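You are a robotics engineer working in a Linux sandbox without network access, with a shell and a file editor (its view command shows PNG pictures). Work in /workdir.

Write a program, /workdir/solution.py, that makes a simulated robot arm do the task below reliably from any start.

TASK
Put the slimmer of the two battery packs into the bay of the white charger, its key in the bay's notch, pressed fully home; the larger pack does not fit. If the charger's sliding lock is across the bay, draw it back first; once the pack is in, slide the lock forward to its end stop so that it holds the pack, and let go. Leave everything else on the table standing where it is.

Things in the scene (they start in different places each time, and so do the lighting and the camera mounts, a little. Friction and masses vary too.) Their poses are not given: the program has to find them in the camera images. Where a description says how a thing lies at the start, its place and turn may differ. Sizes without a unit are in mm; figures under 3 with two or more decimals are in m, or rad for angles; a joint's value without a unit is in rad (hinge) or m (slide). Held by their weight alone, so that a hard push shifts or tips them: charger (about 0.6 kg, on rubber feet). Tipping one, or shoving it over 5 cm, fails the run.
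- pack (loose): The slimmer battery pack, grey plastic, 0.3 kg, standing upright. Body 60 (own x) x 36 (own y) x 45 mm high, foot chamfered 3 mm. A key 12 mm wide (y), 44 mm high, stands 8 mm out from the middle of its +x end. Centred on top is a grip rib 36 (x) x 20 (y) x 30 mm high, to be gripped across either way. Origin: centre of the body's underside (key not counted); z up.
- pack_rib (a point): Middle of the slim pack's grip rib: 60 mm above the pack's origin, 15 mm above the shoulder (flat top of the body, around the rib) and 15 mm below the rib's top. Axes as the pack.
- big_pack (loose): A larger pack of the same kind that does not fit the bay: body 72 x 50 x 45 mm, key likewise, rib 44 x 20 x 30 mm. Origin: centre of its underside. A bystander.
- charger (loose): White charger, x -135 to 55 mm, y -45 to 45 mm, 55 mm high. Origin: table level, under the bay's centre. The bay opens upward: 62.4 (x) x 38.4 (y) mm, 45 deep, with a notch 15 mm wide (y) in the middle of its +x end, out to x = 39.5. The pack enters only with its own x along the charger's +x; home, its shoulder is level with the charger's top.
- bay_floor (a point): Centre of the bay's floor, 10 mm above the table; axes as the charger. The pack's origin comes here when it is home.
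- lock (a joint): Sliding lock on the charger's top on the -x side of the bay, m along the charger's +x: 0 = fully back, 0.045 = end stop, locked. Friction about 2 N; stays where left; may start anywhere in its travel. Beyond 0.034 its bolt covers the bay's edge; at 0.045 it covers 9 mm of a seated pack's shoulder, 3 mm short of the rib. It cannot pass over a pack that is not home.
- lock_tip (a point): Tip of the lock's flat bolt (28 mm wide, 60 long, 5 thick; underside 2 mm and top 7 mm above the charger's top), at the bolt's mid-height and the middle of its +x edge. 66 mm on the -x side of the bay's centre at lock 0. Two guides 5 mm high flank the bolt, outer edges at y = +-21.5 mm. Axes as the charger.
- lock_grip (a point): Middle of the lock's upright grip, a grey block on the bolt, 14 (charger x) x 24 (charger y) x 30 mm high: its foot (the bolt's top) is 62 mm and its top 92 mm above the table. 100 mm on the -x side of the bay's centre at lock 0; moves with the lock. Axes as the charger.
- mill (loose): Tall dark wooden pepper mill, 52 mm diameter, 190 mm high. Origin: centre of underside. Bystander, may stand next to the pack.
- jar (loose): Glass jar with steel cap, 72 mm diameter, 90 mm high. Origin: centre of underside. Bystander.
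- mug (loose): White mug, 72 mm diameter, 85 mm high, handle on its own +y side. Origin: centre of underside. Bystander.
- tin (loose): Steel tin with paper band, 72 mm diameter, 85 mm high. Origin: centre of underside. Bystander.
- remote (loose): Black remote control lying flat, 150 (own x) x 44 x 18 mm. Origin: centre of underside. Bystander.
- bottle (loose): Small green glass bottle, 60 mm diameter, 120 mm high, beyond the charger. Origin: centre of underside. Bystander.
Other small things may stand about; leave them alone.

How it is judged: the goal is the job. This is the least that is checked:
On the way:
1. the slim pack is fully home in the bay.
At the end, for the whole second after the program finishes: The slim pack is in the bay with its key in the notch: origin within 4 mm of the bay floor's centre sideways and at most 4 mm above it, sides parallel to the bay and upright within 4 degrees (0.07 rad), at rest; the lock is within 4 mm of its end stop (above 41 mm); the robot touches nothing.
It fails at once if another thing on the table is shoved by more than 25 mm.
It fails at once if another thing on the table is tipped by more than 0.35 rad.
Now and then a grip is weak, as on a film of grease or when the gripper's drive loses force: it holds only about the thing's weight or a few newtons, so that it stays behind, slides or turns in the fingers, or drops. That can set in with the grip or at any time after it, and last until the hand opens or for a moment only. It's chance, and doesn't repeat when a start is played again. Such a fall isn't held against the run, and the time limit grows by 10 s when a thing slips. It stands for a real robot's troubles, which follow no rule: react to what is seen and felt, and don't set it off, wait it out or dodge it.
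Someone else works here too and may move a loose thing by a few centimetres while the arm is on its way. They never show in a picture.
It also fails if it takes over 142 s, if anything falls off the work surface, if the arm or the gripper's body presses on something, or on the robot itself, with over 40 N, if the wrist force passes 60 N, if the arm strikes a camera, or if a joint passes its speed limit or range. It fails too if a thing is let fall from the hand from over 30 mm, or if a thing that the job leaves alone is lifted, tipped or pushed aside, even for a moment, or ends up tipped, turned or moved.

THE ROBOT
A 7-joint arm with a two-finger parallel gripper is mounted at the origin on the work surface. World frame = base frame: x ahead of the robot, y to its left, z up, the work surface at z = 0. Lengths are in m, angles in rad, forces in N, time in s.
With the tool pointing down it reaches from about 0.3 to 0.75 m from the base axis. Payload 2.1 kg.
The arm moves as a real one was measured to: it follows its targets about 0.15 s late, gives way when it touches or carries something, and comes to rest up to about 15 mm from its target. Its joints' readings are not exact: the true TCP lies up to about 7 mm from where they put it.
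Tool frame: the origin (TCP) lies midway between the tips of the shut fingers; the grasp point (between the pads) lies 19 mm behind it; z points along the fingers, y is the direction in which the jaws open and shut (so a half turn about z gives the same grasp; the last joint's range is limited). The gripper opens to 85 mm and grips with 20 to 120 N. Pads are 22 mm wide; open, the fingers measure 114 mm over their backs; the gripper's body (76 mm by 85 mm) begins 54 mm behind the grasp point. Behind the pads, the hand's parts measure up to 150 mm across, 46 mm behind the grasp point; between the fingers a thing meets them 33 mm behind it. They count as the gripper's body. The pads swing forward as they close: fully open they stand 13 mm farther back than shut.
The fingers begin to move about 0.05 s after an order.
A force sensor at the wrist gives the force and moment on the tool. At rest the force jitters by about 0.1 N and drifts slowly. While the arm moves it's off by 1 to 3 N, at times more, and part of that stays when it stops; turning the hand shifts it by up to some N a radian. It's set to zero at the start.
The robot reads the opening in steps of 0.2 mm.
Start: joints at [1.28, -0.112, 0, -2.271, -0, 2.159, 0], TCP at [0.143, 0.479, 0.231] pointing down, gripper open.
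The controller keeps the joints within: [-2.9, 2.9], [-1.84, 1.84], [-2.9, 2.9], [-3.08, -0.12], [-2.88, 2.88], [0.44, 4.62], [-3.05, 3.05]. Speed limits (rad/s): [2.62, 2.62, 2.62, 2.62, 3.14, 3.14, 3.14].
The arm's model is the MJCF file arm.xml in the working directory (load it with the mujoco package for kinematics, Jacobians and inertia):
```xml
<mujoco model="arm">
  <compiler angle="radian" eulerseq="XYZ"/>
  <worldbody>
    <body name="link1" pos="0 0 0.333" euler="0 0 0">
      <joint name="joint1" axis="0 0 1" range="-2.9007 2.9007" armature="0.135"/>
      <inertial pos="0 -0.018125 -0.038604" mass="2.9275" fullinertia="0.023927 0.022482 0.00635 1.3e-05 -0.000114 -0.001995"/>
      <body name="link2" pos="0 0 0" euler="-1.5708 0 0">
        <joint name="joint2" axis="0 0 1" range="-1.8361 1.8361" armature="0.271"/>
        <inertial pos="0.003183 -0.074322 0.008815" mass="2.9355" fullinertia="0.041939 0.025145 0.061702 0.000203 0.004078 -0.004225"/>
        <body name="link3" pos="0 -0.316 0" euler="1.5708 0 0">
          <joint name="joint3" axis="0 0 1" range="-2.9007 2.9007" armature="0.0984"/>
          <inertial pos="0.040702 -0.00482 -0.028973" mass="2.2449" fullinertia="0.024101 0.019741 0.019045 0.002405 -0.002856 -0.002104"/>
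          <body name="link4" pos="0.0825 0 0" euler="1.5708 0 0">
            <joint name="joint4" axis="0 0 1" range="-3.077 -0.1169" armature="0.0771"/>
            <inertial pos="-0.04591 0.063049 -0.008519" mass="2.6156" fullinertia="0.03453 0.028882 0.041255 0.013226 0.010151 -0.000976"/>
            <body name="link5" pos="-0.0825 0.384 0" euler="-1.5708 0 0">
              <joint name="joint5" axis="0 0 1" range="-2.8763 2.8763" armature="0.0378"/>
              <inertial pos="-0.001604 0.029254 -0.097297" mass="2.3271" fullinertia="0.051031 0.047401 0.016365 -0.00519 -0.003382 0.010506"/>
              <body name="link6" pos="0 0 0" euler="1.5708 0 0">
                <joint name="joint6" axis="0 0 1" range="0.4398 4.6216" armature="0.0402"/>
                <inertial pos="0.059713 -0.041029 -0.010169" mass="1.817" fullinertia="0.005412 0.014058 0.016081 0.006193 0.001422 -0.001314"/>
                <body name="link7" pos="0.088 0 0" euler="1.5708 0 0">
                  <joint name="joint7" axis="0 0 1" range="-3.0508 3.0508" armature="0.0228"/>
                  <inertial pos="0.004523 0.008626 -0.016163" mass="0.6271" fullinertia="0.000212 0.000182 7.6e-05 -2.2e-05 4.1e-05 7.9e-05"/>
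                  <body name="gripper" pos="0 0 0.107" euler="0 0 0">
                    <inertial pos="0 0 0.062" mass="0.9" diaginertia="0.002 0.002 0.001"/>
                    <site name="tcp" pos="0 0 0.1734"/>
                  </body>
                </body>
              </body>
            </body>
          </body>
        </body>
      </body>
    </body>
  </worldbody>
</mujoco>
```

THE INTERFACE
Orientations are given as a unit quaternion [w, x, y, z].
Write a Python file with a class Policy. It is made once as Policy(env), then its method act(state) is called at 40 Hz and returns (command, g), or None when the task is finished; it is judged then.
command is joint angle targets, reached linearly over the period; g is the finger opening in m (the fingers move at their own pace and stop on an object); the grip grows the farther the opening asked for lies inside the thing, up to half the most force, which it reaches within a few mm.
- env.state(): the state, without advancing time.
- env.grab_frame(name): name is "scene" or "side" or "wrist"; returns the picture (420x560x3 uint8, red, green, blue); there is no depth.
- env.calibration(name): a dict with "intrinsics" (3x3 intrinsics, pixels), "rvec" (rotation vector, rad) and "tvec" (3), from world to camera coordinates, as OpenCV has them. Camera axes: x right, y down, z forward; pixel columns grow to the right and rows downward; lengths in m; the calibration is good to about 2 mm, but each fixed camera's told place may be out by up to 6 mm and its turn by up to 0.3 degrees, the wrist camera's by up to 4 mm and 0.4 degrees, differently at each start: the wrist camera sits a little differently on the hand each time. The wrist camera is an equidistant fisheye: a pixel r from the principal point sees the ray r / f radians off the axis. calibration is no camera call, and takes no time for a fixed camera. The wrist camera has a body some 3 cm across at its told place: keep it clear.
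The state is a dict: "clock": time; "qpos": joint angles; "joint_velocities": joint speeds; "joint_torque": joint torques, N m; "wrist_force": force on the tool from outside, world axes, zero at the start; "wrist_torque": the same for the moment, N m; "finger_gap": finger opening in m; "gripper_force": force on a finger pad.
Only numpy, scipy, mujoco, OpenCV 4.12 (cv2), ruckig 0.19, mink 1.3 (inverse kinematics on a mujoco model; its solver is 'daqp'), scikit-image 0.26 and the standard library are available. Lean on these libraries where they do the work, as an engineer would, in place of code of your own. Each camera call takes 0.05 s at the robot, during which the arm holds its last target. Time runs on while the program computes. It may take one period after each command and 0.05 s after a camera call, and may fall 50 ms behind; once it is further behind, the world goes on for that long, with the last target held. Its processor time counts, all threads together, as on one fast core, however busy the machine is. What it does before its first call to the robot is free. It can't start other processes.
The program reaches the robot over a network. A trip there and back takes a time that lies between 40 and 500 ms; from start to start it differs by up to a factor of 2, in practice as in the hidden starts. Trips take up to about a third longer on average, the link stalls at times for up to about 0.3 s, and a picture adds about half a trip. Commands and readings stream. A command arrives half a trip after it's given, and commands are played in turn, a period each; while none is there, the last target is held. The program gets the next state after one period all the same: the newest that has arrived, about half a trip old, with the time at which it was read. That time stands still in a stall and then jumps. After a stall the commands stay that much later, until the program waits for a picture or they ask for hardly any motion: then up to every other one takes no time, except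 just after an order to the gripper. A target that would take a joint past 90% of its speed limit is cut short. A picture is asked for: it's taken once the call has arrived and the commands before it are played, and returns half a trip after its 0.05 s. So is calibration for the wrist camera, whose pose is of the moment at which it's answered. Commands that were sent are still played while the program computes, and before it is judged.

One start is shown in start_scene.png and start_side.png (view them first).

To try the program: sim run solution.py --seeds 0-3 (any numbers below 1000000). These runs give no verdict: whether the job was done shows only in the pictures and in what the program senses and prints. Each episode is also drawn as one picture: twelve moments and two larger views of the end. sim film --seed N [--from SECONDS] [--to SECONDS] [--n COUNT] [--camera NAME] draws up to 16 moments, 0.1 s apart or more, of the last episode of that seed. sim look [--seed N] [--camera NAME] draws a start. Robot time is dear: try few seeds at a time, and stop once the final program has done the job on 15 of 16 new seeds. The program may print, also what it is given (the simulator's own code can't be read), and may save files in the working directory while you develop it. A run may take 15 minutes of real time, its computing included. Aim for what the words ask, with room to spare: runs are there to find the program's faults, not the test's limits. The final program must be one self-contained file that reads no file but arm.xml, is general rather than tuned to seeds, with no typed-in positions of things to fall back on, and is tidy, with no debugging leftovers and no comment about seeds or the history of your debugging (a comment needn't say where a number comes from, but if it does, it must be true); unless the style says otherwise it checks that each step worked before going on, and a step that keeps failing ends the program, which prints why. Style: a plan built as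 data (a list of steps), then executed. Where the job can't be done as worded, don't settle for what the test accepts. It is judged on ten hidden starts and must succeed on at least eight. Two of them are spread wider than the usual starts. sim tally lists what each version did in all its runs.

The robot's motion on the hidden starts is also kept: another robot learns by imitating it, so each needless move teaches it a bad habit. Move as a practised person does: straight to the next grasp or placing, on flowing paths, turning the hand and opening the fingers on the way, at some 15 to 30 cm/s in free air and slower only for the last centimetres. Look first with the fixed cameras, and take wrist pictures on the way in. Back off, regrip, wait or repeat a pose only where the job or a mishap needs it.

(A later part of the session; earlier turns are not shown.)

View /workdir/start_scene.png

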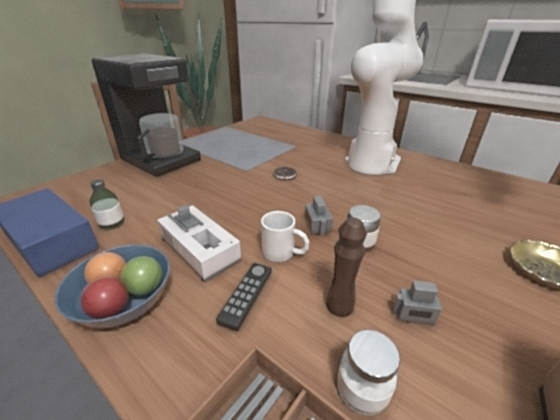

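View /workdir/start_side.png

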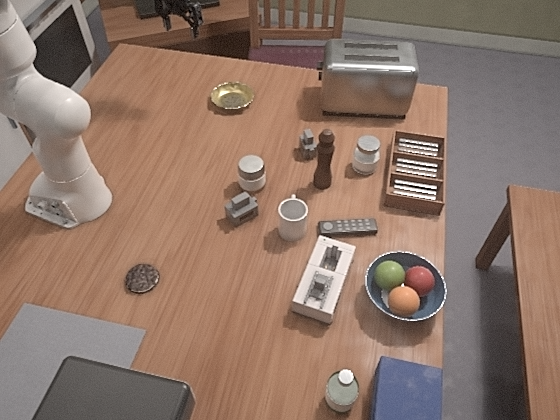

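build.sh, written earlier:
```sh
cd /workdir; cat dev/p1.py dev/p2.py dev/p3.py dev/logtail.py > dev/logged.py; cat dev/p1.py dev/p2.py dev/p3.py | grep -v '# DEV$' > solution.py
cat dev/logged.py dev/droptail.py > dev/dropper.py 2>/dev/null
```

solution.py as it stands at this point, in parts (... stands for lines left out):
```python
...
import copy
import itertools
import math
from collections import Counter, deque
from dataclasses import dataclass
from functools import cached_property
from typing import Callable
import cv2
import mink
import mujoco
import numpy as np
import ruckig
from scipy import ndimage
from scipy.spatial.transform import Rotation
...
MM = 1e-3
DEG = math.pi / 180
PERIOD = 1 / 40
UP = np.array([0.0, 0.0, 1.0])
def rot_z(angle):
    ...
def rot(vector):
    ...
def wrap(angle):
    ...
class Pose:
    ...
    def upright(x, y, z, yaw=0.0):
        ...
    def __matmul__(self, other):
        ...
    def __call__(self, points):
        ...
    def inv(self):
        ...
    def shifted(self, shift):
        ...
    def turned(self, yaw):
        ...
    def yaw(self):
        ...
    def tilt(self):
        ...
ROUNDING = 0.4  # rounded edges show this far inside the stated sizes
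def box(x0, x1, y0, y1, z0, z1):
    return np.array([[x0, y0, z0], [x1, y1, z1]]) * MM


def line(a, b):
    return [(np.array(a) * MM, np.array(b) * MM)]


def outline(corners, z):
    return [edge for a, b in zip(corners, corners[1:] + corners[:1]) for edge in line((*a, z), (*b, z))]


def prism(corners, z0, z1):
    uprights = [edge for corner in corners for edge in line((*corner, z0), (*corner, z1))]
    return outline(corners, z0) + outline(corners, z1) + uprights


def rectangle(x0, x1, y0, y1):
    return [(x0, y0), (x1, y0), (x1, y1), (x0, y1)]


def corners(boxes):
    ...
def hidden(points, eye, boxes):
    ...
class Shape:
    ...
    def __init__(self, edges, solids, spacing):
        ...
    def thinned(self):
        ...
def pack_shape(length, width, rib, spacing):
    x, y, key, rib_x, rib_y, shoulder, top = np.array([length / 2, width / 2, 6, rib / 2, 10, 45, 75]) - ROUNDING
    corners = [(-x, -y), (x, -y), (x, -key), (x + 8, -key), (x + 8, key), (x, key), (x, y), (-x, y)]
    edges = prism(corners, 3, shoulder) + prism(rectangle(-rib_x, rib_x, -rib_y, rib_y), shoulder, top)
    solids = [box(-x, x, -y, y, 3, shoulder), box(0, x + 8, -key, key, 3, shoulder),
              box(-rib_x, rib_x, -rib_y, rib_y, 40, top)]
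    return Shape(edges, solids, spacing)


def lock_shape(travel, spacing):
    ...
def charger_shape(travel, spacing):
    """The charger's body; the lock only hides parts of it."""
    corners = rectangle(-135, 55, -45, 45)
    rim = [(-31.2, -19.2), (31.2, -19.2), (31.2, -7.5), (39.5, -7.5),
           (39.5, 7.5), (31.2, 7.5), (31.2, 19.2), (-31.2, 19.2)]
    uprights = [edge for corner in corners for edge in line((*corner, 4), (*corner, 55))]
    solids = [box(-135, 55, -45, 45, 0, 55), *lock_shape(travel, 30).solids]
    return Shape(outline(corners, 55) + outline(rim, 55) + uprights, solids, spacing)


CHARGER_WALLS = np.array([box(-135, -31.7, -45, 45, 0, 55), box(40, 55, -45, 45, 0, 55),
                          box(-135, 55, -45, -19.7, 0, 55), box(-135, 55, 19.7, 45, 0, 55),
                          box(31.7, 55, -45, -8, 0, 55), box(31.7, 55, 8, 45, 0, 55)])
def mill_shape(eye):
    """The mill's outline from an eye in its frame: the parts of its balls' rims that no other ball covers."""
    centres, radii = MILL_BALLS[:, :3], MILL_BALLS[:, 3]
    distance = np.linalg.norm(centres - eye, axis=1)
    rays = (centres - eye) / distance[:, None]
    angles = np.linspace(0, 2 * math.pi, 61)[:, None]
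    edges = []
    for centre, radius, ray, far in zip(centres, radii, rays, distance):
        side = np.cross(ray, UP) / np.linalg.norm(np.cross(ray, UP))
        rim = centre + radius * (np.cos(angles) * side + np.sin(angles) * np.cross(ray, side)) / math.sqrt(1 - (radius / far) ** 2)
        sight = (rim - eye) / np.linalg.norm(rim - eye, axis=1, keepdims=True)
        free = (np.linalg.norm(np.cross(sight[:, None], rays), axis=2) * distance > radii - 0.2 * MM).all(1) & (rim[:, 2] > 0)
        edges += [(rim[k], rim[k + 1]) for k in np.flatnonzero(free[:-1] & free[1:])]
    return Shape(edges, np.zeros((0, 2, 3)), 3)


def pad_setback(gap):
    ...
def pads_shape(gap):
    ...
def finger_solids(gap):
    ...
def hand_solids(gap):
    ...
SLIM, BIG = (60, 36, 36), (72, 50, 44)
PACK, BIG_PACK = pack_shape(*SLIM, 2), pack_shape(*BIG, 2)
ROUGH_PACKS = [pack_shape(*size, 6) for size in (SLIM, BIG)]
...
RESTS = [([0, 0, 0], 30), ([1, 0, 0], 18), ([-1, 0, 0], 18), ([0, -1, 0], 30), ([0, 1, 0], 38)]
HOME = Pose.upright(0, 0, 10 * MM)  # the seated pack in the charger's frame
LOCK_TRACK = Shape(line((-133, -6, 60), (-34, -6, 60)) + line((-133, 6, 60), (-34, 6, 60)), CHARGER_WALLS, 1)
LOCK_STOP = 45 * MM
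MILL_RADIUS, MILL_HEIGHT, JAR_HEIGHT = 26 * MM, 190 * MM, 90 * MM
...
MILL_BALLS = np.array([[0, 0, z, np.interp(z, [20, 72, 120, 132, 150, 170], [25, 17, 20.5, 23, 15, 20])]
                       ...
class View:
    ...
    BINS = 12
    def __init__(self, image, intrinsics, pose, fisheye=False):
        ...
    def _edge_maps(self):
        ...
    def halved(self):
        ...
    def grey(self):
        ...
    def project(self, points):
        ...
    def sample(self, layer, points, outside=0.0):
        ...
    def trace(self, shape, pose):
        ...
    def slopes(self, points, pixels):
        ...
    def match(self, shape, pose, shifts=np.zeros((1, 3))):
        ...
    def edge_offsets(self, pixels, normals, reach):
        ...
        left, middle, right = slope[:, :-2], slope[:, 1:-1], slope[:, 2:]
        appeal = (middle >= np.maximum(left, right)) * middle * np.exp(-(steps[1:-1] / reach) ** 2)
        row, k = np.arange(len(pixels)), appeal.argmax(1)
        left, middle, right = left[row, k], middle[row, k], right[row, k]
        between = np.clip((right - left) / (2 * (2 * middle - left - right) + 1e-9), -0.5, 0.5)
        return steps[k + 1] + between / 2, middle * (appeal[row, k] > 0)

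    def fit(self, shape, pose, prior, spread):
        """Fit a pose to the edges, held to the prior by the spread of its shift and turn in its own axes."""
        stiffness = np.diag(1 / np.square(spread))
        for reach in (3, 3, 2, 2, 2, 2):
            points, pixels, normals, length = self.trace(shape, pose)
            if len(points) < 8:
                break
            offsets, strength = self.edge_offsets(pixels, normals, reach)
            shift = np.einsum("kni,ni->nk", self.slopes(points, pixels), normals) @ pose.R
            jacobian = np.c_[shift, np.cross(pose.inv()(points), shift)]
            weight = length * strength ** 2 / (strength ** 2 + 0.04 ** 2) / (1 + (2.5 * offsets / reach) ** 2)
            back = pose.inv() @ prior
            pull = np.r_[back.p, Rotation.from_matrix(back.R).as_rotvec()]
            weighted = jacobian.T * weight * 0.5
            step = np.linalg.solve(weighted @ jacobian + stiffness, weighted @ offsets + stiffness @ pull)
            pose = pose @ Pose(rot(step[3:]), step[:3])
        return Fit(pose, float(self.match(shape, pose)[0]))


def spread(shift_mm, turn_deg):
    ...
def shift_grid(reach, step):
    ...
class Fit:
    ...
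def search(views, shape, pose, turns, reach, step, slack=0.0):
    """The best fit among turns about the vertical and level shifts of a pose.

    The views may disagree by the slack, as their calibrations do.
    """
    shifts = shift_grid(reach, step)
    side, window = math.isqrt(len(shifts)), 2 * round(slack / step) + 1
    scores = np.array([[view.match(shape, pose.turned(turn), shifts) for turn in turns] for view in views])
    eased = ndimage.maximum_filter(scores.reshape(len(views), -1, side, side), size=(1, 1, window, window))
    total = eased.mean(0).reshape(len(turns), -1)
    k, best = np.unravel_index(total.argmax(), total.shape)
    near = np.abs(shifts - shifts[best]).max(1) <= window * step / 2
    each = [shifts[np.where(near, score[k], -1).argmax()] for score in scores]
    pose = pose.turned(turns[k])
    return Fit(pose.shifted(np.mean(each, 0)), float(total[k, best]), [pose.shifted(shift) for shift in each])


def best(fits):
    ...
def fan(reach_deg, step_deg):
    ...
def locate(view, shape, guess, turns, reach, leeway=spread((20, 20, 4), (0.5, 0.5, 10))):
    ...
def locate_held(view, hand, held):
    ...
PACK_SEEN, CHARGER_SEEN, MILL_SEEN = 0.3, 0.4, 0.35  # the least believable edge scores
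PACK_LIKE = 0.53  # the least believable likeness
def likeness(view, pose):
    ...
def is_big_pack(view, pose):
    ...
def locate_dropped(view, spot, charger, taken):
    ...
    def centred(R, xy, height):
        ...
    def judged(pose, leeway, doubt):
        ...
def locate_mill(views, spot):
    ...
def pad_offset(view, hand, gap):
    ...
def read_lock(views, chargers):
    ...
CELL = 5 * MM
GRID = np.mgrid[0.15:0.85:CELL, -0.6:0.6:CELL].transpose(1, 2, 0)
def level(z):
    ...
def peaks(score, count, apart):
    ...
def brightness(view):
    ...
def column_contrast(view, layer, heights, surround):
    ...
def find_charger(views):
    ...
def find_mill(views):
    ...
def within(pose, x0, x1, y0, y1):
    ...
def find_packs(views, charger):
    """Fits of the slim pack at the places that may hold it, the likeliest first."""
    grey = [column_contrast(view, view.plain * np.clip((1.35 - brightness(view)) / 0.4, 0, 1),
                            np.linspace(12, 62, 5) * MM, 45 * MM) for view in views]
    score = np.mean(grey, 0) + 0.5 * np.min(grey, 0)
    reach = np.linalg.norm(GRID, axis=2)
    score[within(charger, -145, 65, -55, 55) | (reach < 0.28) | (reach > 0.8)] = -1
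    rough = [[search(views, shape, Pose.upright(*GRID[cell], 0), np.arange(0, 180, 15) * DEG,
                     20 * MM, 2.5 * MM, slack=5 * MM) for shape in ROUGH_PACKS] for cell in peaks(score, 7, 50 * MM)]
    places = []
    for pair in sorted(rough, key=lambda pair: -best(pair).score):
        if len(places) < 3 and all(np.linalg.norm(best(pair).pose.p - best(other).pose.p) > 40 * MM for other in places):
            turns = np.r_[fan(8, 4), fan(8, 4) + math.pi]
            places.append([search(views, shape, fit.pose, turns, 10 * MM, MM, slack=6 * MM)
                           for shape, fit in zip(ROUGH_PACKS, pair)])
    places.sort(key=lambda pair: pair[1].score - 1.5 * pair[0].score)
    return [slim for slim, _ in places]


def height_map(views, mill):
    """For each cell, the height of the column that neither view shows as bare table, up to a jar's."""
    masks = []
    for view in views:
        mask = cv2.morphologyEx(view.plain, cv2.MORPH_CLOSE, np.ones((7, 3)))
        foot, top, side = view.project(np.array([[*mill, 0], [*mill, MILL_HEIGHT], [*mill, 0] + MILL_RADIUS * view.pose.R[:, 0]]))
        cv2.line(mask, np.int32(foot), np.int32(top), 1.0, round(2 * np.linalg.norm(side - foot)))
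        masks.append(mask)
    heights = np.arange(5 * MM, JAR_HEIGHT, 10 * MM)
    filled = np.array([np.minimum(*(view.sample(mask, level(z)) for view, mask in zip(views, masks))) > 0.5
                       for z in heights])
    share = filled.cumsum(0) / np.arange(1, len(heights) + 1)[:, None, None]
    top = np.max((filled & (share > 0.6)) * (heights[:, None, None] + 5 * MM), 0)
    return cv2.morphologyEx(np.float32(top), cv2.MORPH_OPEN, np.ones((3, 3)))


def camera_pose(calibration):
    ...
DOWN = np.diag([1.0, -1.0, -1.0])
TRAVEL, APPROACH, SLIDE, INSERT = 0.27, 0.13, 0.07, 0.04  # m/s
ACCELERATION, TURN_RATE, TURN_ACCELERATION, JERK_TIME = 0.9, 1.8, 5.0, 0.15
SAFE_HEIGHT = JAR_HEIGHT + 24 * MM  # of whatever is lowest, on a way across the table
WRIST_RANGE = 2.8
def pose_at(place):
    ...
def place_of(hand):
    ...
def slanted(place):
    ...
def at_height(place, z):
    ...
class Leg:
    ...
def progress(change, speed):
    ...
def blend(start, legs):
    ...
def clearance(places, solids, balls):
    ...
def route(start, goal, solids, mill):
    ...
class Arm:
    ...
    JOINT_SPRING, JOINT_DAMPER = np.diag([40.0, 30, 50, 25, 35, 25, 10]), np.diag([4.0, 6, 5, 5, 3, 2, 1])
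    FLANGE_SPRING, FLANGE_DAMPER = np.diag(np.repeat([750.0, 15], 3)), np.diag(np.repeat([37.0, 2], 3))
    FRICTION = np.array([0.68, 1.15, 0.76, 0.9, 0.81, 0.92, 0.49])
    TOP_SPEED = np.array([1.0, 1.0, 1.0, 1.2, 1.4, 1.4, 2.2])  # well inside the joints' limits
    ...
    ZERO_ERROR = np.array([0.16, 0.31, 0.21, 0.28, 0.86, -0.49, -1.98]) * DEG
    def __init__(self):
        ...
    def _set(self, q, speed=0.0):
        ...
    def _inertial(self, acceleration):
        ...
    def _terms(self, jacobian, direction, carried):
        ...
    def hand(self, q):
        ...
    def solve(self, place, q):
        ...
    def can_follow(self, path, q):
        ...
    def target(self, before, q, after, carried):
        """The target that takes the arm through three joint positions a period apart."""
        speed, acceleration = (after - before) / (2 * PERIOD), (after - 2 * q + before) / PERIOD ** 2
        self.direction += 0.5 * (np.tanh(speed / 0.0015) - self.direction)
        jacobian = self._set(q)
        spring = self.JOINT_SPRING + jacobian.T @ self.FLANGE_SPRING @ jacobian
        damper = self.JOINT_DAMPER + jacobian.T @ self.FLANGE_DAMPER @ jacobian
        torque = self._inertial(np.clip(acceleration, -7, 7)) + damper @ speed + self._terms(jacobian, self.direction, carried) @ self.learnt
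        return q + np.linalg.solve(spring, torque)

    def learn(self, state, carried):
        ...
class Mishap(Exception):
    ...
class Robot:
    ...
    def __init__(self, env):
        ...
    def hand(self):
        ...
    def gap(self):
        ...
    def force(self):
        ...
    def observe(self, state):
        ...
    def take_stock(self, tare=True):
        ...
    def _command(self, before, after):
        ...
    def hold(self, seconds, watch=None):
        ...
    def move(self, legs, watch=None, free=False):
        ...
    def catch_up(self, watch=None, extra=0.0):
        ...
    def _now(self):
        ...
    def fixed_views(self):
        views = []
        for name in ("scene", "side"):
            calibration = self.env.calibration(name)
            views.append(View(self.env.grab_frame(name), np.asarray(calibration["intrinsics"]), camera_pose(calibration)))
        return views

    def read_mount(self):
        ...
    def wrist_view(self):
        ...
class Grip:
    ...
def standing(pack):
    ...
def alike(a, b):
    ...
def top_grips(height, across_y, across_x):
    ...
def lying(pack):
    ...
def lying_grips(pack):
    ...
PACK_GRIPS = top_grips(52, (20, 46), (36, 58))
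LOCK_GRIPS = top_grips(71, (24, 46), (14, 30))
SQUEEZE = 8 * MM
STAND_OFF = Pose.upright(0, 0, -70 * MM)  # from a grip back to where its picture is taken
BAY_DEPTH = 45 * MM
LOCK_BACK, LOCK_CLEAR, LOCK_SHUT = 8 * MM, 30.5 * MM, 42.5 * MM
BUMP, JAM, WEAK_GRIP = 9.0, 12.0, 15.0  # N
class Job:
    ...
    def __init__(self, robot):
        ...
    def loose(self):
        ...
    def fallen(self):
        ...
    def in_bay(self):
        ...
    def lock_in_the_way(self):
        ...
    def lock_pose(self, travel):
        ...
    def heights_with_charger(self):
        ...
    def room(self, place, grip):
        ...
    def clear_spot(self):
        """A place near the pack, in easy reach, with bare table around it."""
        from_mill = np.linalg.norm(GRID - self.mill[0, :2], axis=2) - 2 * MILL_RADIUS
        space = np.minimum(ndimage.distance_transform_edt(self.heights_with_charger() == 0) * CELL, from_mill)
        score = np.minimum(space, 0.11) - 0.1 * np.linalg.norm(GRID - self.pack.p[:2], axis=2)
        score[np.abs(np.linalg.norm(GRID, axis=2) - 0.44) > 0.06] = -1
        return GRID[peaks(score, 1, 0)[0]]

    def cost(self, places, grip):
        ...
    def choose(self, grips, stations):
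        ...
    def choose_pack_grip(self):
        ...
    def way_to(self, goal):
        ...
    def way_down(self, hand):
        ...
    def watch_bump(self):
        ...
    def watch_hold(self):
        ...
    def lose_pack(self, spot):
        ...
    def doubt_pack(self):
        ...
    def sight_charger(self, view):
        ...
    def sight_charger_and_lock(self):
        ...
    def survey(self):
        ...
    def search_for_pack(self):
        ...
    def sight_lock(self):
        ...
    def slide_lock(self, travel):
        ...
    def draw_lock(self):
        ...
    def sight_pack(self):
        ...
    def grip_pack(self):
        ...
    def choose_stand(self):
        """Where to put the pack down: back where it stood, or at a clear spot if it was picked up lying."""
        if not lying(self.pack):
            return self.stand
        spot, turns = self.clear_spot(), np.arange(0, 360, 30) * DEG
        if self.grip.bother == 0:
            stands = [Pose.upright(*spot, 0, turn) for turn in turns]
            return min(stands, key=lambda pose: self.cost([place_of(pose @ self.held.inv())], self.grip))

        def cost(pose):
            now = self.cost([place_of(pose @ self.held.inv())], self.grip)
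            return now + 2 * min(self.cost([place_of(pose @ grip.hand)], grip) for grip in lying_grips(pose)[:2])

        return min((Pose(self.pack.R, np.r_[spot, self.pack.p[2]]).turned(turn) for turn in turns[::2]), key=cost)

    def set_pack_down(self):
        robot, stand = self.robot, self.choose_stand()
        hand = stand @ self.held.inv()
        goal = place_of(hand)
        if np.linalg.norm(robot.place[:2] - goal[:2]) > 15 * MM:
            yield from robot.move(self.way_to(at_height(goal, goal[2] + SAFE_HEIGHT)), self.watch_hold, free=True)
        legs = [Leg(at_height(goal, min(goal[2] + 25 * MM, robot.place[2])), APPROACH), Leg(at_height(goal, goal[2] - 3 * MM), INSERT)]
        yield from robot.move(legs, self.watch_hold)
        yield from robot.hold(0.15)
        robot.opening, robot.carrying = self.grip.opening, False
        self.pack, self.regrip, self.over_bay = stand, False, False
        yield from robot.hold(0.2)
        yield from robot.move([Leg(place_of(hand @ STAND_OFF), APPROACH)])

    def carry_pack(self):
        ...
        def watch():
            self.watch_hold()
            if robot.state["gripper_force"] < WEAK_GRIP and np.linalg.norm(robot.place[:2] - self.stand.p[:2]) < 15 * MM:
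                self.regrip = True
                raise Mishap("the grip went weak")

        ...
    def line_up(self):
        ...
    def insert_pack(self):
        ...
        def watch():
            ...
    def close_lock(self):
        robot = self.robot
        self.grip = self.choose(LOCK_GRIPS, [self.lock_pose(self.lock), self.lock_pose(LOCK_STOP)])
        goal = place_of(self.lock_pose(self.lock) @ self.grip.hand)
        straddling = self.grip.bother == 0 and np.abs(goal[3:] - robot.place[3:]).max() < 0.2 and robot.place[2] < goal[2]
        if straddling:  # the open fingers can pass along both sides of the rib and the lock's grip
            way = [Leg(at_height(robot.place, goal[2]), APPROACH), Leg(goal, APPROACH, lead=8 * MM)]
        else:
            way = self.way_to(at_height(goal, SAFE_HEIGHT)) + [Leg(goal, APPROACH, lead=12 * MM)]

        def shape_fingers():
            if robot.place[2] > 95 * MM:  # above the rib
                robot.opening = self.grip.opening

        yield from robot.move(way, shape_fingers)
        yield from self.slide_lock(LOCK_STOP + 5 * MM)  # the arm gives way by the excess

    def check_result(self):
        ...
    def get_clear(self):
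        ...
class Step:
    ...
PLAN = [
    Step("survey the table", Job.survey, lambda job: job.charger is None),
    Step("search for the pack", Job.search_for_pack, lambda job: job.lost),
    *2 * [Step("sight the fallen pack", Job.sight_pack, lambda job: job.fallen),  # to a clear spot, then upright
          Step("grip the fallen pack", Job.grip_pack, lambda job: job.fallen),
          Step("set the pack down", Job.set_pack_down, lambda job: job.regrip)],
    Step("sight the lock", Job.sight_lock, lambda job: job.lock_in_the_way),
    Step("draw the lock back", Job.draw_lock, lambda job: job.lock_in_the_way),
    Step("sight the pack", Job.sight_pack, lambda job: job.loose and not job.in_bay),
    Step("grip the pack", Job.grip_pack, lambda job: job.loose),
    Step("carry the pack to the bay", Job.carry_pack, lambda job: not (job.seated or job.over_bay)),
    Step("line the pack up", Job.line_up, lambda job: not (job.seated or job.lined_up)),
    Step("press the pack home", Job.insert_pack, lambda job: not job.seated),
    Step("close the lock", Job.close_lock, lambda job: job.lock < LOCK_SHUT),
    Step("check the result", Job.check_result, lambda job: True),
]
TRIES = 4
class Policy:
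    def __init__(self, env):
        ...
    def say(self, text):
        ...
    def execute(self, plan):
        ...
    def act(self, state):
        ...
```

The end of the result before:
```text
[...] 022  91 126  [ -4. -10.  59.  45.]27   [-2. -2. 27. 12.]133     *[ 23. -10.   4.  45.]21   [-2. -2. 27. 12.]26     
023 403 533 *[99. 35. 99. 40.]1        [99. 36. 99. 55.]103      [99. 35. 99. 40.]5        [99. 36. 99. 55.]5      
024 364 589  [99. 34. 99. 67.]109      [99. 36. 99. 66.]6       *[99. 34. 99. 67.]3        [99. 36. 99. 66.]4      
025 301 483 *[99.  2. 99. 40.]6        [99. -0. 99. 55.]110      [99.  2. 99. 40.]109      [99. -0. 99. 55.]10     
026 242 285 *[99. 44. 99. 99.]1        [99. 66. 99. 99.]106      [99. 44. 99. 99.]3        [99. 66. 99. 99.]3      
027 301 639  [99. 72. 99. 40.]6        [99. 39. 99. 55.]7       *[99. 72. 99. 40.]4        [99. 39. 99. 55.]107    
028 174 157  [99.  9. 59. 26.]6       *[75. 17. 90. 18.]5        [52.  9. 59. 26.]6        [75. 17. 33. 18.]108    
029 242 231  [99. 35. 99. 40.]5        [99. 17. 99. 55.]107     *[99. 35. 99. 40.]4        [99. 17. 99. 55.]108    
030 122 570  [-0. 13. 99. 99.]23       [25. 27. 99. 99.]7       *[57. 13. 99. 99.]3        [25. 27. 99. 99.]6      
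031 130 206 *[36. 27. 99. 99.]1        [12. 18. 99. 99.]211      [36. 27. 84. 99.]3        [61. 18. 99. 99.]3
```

```bash
cd /workdir && python - <<'E'
def sub(f,a,b):
    s=open(f).read(); assert s.count(a)==1,(f,a,s.count(a)); open(f,'w').write(s.replace(a,b))
p1,p2,p3='dev/p1.py','dev/p2.py','dev/p3.py'
sub(p1,'''def outline(corners, z):
    return [edge for a, b in zip(corners, corners[1:] + corners[:1]) for edge in line((*a, z), (*b, z))]


def prism(corners, z0, z1):
    uprights = [edge for corner in corners for edge in line((*corner, z0), (*corner, z1))]
    return outline(corners, z0) + outline(corners, z1) + uprights
''','''def outline(polygon, z):
    return [edge for a, b in zip(polygon, polygon[1:] + polygon[:1]) for edge in line((*a, z), (*b, z))]


def uprights(polygon, z0, z1):
    return [edge for corner in polygon for edge in line((*corner, z0), (*corner, z1))]


def prism(polygon, z0, z1):
    return outline(polygon, z0) + outline(polygon, z1) + uprights(polygon, z0, z1)
''')
sub(p1,'''    corners = [(-x, -y), (x, -y)''','''    body = [(-x, -y), (x, -y)''')
sub(p1,'prism(corners, 3, shoulder)','prism(body, 3, shoulder)')
sub(p1,'    corners = rectangle(-135, 55, -45, 45)\n','    body = rectangle(-135, 55, -45, 45)\n')
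sub(p1,'    uprights = [edge for corner in corners for edge in line((*corner, 4), (*corner, 55))]\n','')
sub(p1,'outline(corners, 55) + outline(rim, 55) + uprights,','outline(body, 55) + outline(rim, 55) + uprights(body, 4, 55),')
sub(p1,'''        rim = centre + radius * (np.cos(angles) * side + np.sin(angles) * np.cross(ray, side)) / math.sqrt(1 - (radius / far) ** 2)
''','''        circle = np.cos(angles) * side + np.sin(angles) * np.cross(ray, side)
        rim = centre + circle * radius / math.sqrt(1 - (radius / far) ** 2)
''')
sub(p1,'''        free = (np.linalg.norm(np.cross(sight[:, None], rays), axis=2) * distance > radii - 0.2 * MM).all(1) & (rim[:, 2] > 0)
''','''        passing = np.linalg.norm(np.cross(sight[:, None], rays), axis=2) * distance
        free = (passing > radii - 0.2 * MM).all(1) & (rim[:, 2] > 0)
''')
sub(p1,'''    k, best = np.unravel_index(total.argmax(), total.shape)
    near = np.abs(shifts - shifts[best]).max(1) <= window * step / 2''','''    k, peak = np.unravel_index(total.argmax(), total.shape)
    near = np.abs(shifts - shifts[peak]).max(1) <= window * step / 2''')
sub(p1,'float(total[k, best])','float(total[k, peak])')
sub(p1,'''def fit(self, shape, pose, prior, spread):
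        """Fit a pose to the edges, held to the prior by the spread of its shift and turn in its own axes."""
        stiffness = np.diag(1 / np.square(spread))''','''def fit(self, shape, pose, prior, leeway):
        """Fit a pose to the edges, held to the prior by the leeway of its shift and turn in its own axes."""
        stiffness = np.diag(1 / np.square(leeway))''')
sub(p1,'''        if len(places) < 3 and all(np.linalg.norm(best(pair).pose.p - best(other).pose.p) > 40 * MM for other in places):
''','''        new = all(np.linalg.norm(best(pair).pose.p - best(other).pose.p) > 40 * MM for other in places)
        if new and len(places) < 3:
''')
sub(p1,'''        foot, top, side = view.project(np.array([[*mill, 0], [*mill, MILL_HEIGHT], [*mill, 0] + MILL_RADIUS * view.pose.R[:, 0]]))
''','''        offsets = np.array([0 * UP, MILL_HEIGHT * UP, MILL_RADIUS * view.pose.R[:, 0]])
        foot, top, side = view.project(np.r_[mill, 0] + offsets)
''')
sub(p2,'''        torque = self._inertial(np.clip(acceleration, -7, 7)) + damper @ speed + self._terms(jacobian, self.direction, carried) @ self.learnt
''','''        load = self._terms(jacobian, self.direction, carried) @ self.learnt
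        torque = self._inertial(np.clip(acceleration, -7, 7)) + damper @ speed + load
''')
sub(p2,'''            calibration = self.env.calibration(name)
            views.append(View(self.env.grab_frame(name), np.asarray(calibration["intrinsics"]), camera_pose(calibration)))
''','''            told = self.env.calibration(name)
            views.append(View(self.env.grab_frame(name), np.asarray(told["intrinsics"]), camera_pose(told)))
''')
sub(p3,'''        legs = [Leg(at_height(goal, min(goal[2] + 25 * MM, robot.place[2])), APPROACH), Leg(at_height(goal, goal[2] - 3 * MM), INSERT)]
''','''        legs = [Leg(at_height(goal, min(goal[2] + 25 * MM, robot.place[2])), APPROACH),
                Leg(at_height(goal, goal[2] - 3 * MM), INSERT)]
''')
sub(p3,'''            if robot.state["gripper_force"] < WEAK_GRIP and np.linalg.norm(robot.place[:2] - self.stand.p[:2]) < 15 * MM:
''','''            over_stand = np.linalg.norm(robot.place[:2] - self.stand.p[:2]) < 15 * MM
            if over_stand and robot.state["gripper_force"] < WEAK_GRIP:
''')
sub(p3,'        if self.grip.bother == 0:\n','        if slanted(place_of(self.pack @ self.grip.hand)):\n')
sub(p3,'''        straddling = self.grip.bother == 0 and np.abs(goal[3:] - robot.place[3:]).max() < 0.2 and robot.place[2] < goal[2]
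''','''        jaws_across = abs(self.grip.hand.R[1, 1]) > 0.9
        straddling = jaws_across and np.abs(goal[3:] - robot.place[3:]).max() < 0.2 and robot.place[2] < goal[2]
''')
sub(p3,'''"""A place near the pack, in easy reach''','''"""A place near the pack, in easy reach''')
E
sh dev/build.sh; awk 'length>120{print FILENAME":"NR": "length}' solution.py; grep -n -i 'seed\|debug\|DEV\b\|todo' solution.py; python -m pyflakes solution.py 2>&1 | head; python - <<'E'
import re,ast
s=open('/workdir/solution.py').read();t=ast.parse(s)
names=set()
for n in ast.walk(t):
    if isinstance(n,(ast.FunctionDef,ast.ClassDef)):names.add(n.name)
    if isinstance(n,ast.Name) and isinstance(n.ctx,ast.Store):names.add(n.id)
    if isinstance(n,ast.Attribute) and isinstance(n.ctx,ast.Store):names.add(n.attr)
    if isinstance(n,ast.alias):names.add(n.asname or n.name)
print([n for n in names if len(re.findall(r'\b'+n+r'\b',s))<2], s.count('\n'))
E
sim run dev/logged.py --seeds 22,28,30,25 2>&1 | cut -c1-170
```

```text
['max_jerk', '__call__', 'target_position', 'current_position', 'Policy', 'act', 'max_velocity', 'max_acceleration', '__matmul__'] 1454
seed 22: ran (19.42 s, 0.72 s of it while the program computed)
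  peaks (forces smoothed over 0.04 s; joint_speed as a share of its limit): {'wrist_N': 8.34, 'joint_speed': 0.34}
  printed:
    LOG 215879.81045
      0.0 s  survey the table
      survey [ 0.595 -0.104  0.   ] 100 lock 0.02525 pack [0.563 0.104 0.   ] 90 mill [0.604 0.022] trip 0.6059099999999998
      1.8 s  sight the pack
      pack [5.678e+02 1.025e+02 2.000e-01] 84.2 [0.3 0.2] [0.97, 0.87] mount [ 2.7 -1.2 -0.9]
      5.8 s  grip the pack
      grip [ 0.4 -0.6  0.4] 0.018876 60 [ 0.9  0.  -1.5] room [ 0.02 -0.01]
      7.8 s  carry the pack to the bay
     10.1 s  line the pack up
      held [ 1.3 -0.4 -2.5] [-0.2 -0.1  0. ] 0.53
      charger [ 5.984e+02 -1.043e+02  5.000e-01] 101.0 [ 0.  -0.3] 0.75
     10.9 s  press the pack home
      seat [ 0.8  0.  -2. ] [-1.3  0.3  7.1]
     14.2 s  close the lock
     16.1 s  check the result
      charger [ 5.976e+02 -1.039e+02  3.000e-01] 100.9 [ 0.2 -0.5] 0.82
      lock 0.04525
      seated [-1.7 -1.8 12.8] 0.57
     17.8 s  done: the pack is home and locked
seed 28: ran (18.56 s, 0.79 s of it while the program computed)
  peaks (forces smoothed over 0.04 s; joint_speed as a share of its limit): {'wrist_N': 7.93, 'joint_speed': 0.58}
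  printed:
    LOG 215880.06707
      0.0 s  survey the table
      survey [ 0.694 -0.042  0.   ] 64 lock 0.00575 pack [0.465 0.194 0.   ] -71 mill [0.574 0.059] trip 0.404545
      1.1 s  sight the pack
      pack [459.7 193.1  -1.7] -70.5 [1.  0.2] [0.86, 0.71] mount [-0.2  1.1 -0.4]
      4.3 s  grip the pack
      grip [ 0.1 -0.3  0.7] 0.034788 62 [-0.1  0.1 -2.6] room [0.071 0.018]
      5.9 s  carry the pack to the bay
      8.6 s  line the pack up
      held [-0.2  0.  -0.4] [ 0.  -0.   0.1] 0.43
      charger [ 6.966e+02 -4.640e+01  5.000e-01] 65.2 [-0.1  0. ] 0.73
      9.2 s  press the pack home
      seat [ 0.1  0.2 -1. ] [-1.5  0.5  7.4]
     12.4 s  close the lock
     15.7 s  check the result
      charger [693.9 -47.5  -0.9] 65.3 [0.1 0.6] 0.76
      lock 0.0445
      seated [-1.3  1.4 12.3] 0.57
     17.0 s  done: the pack is home and locked
seed 30: ran (27.15 s, 0.84 s of it while the program computed)
  peaks (forces smoothed over 0.04 s; joint_speed as a share of its limit): {'wrist_N': 10.3, 'joint_speed': 0.31}
  printed:
    LOG 215880.02197
      0.0 s  survey the table
      survey [ 0.515 -0.206  0.   ] 96 lock 0.04025 pack [0.545 0.259 0.   ] -124 mill [0.62  0.355] trip 0.5387499999999997
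      1.6 s  sight the lock
      charger [ 515.  -210.3   -2.7] 97.3 [-0.1  0.3] 0.76
      lock 0.0405
      6.4 s  draw the lock back
      charger [ 514.5 -209.8   -3.5] 97.3 [-0.1  0.2] 0.63
      lock 0.01125
      9.2 s  sight the pack
      pack [540.8 255.8  -2.4] -124.0 [0.2 0.1] [0.98, 0.88] mount [ 2.7 -0.7 -2.4]
     13.0 s  grip the pack
      grip [0.  0.6 0.2] 0.018876 60 [ 0.4  0.3 -1.7] room [0.048 0.009]
     14.9 s  carry the pack to the bay
     17.6 s  line the pack up
      held [-1.3  0.3  1.6] [ 0.5 -0.3  0.1] 0.55
      charger [ 513.4 -207.6   -1.7] 97.2 [ 0.1 -0.2] 0.73
     18.5 s  press the pack home
      seat [ 0.6 -0.6  1.4] [-1.8  2.  11. ]
     21.7 s  close the lock
     24.0 s  check the result
      charger [ 512.9 -207.4   -1.9] 97.1 [ 0.2 -0.4] 0.8
      lock 0.04475
      seated [-0.4  0.4 14. ] 0.56
     25.5 s  done: the pack is home and locked
seed 25: ran (18.82 s, 0.78 s of it while the program computed)
  peaks (forces smoothed over 0.04 s; joint_speed as a share of its limit): {'wrist_N': 12.23, 'joint_speed': 0.7}
  printed:
    LOG 215880.11248
      0.0 s  survey the table
      survey [ 0.433 -0.132  0.   ] 84 lock 0.00075 pack [0.498 0.063 0.   ] -11 mill [0.409 0.351] trip 0.5196600000000001
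      1.5 s  sight the pack
      pack [496.9  60.6  -4.4] -9.8 [0.9 0.3] [0.9, 0.8] mount [ 2.9  2.1 -3.2]
      5.3 s  grip the pack
      grip [0.7 0.4 0.3] 0.019032 59 [-0.1 -0.2 -1.3] room [ 0.207 -0.   ]
      7.2 s  carry the pack to the bay
      9.1 s  line the pack up
      held [-0.1  0.2  1.6] [-0.2 -0.4 -0.4] 0.53
      charger [ 4.348e+02 -1.366e+02  2.000e-01] 84.6 [-0.  0.] 0.79
      9.9 s  press the pack home
      seat [ 0.8  0.6 -2.2] [-2.   2.   8.9]
     13.1 s  close the lock
     15.7 s  check the result
      charger [ 434.7 -136.    -1.5] 84.4 [0.  0.4] 0.76
      lock 0.04525
      seated [-0.4 -2.2 10.3] 0.52
     17.2 s  done: the pack is home and locked
seed 22 drawn, picture: /workdir/pics/film_76_22.png
seed 25 drawn, picture: /workdir/pics/film_76_25.png
seed 28 drawn, picture: /workdir/pics/film_76_28.png
seed 30 drawn, picture: /workdir/pics/film_76_30.png
4 run
```

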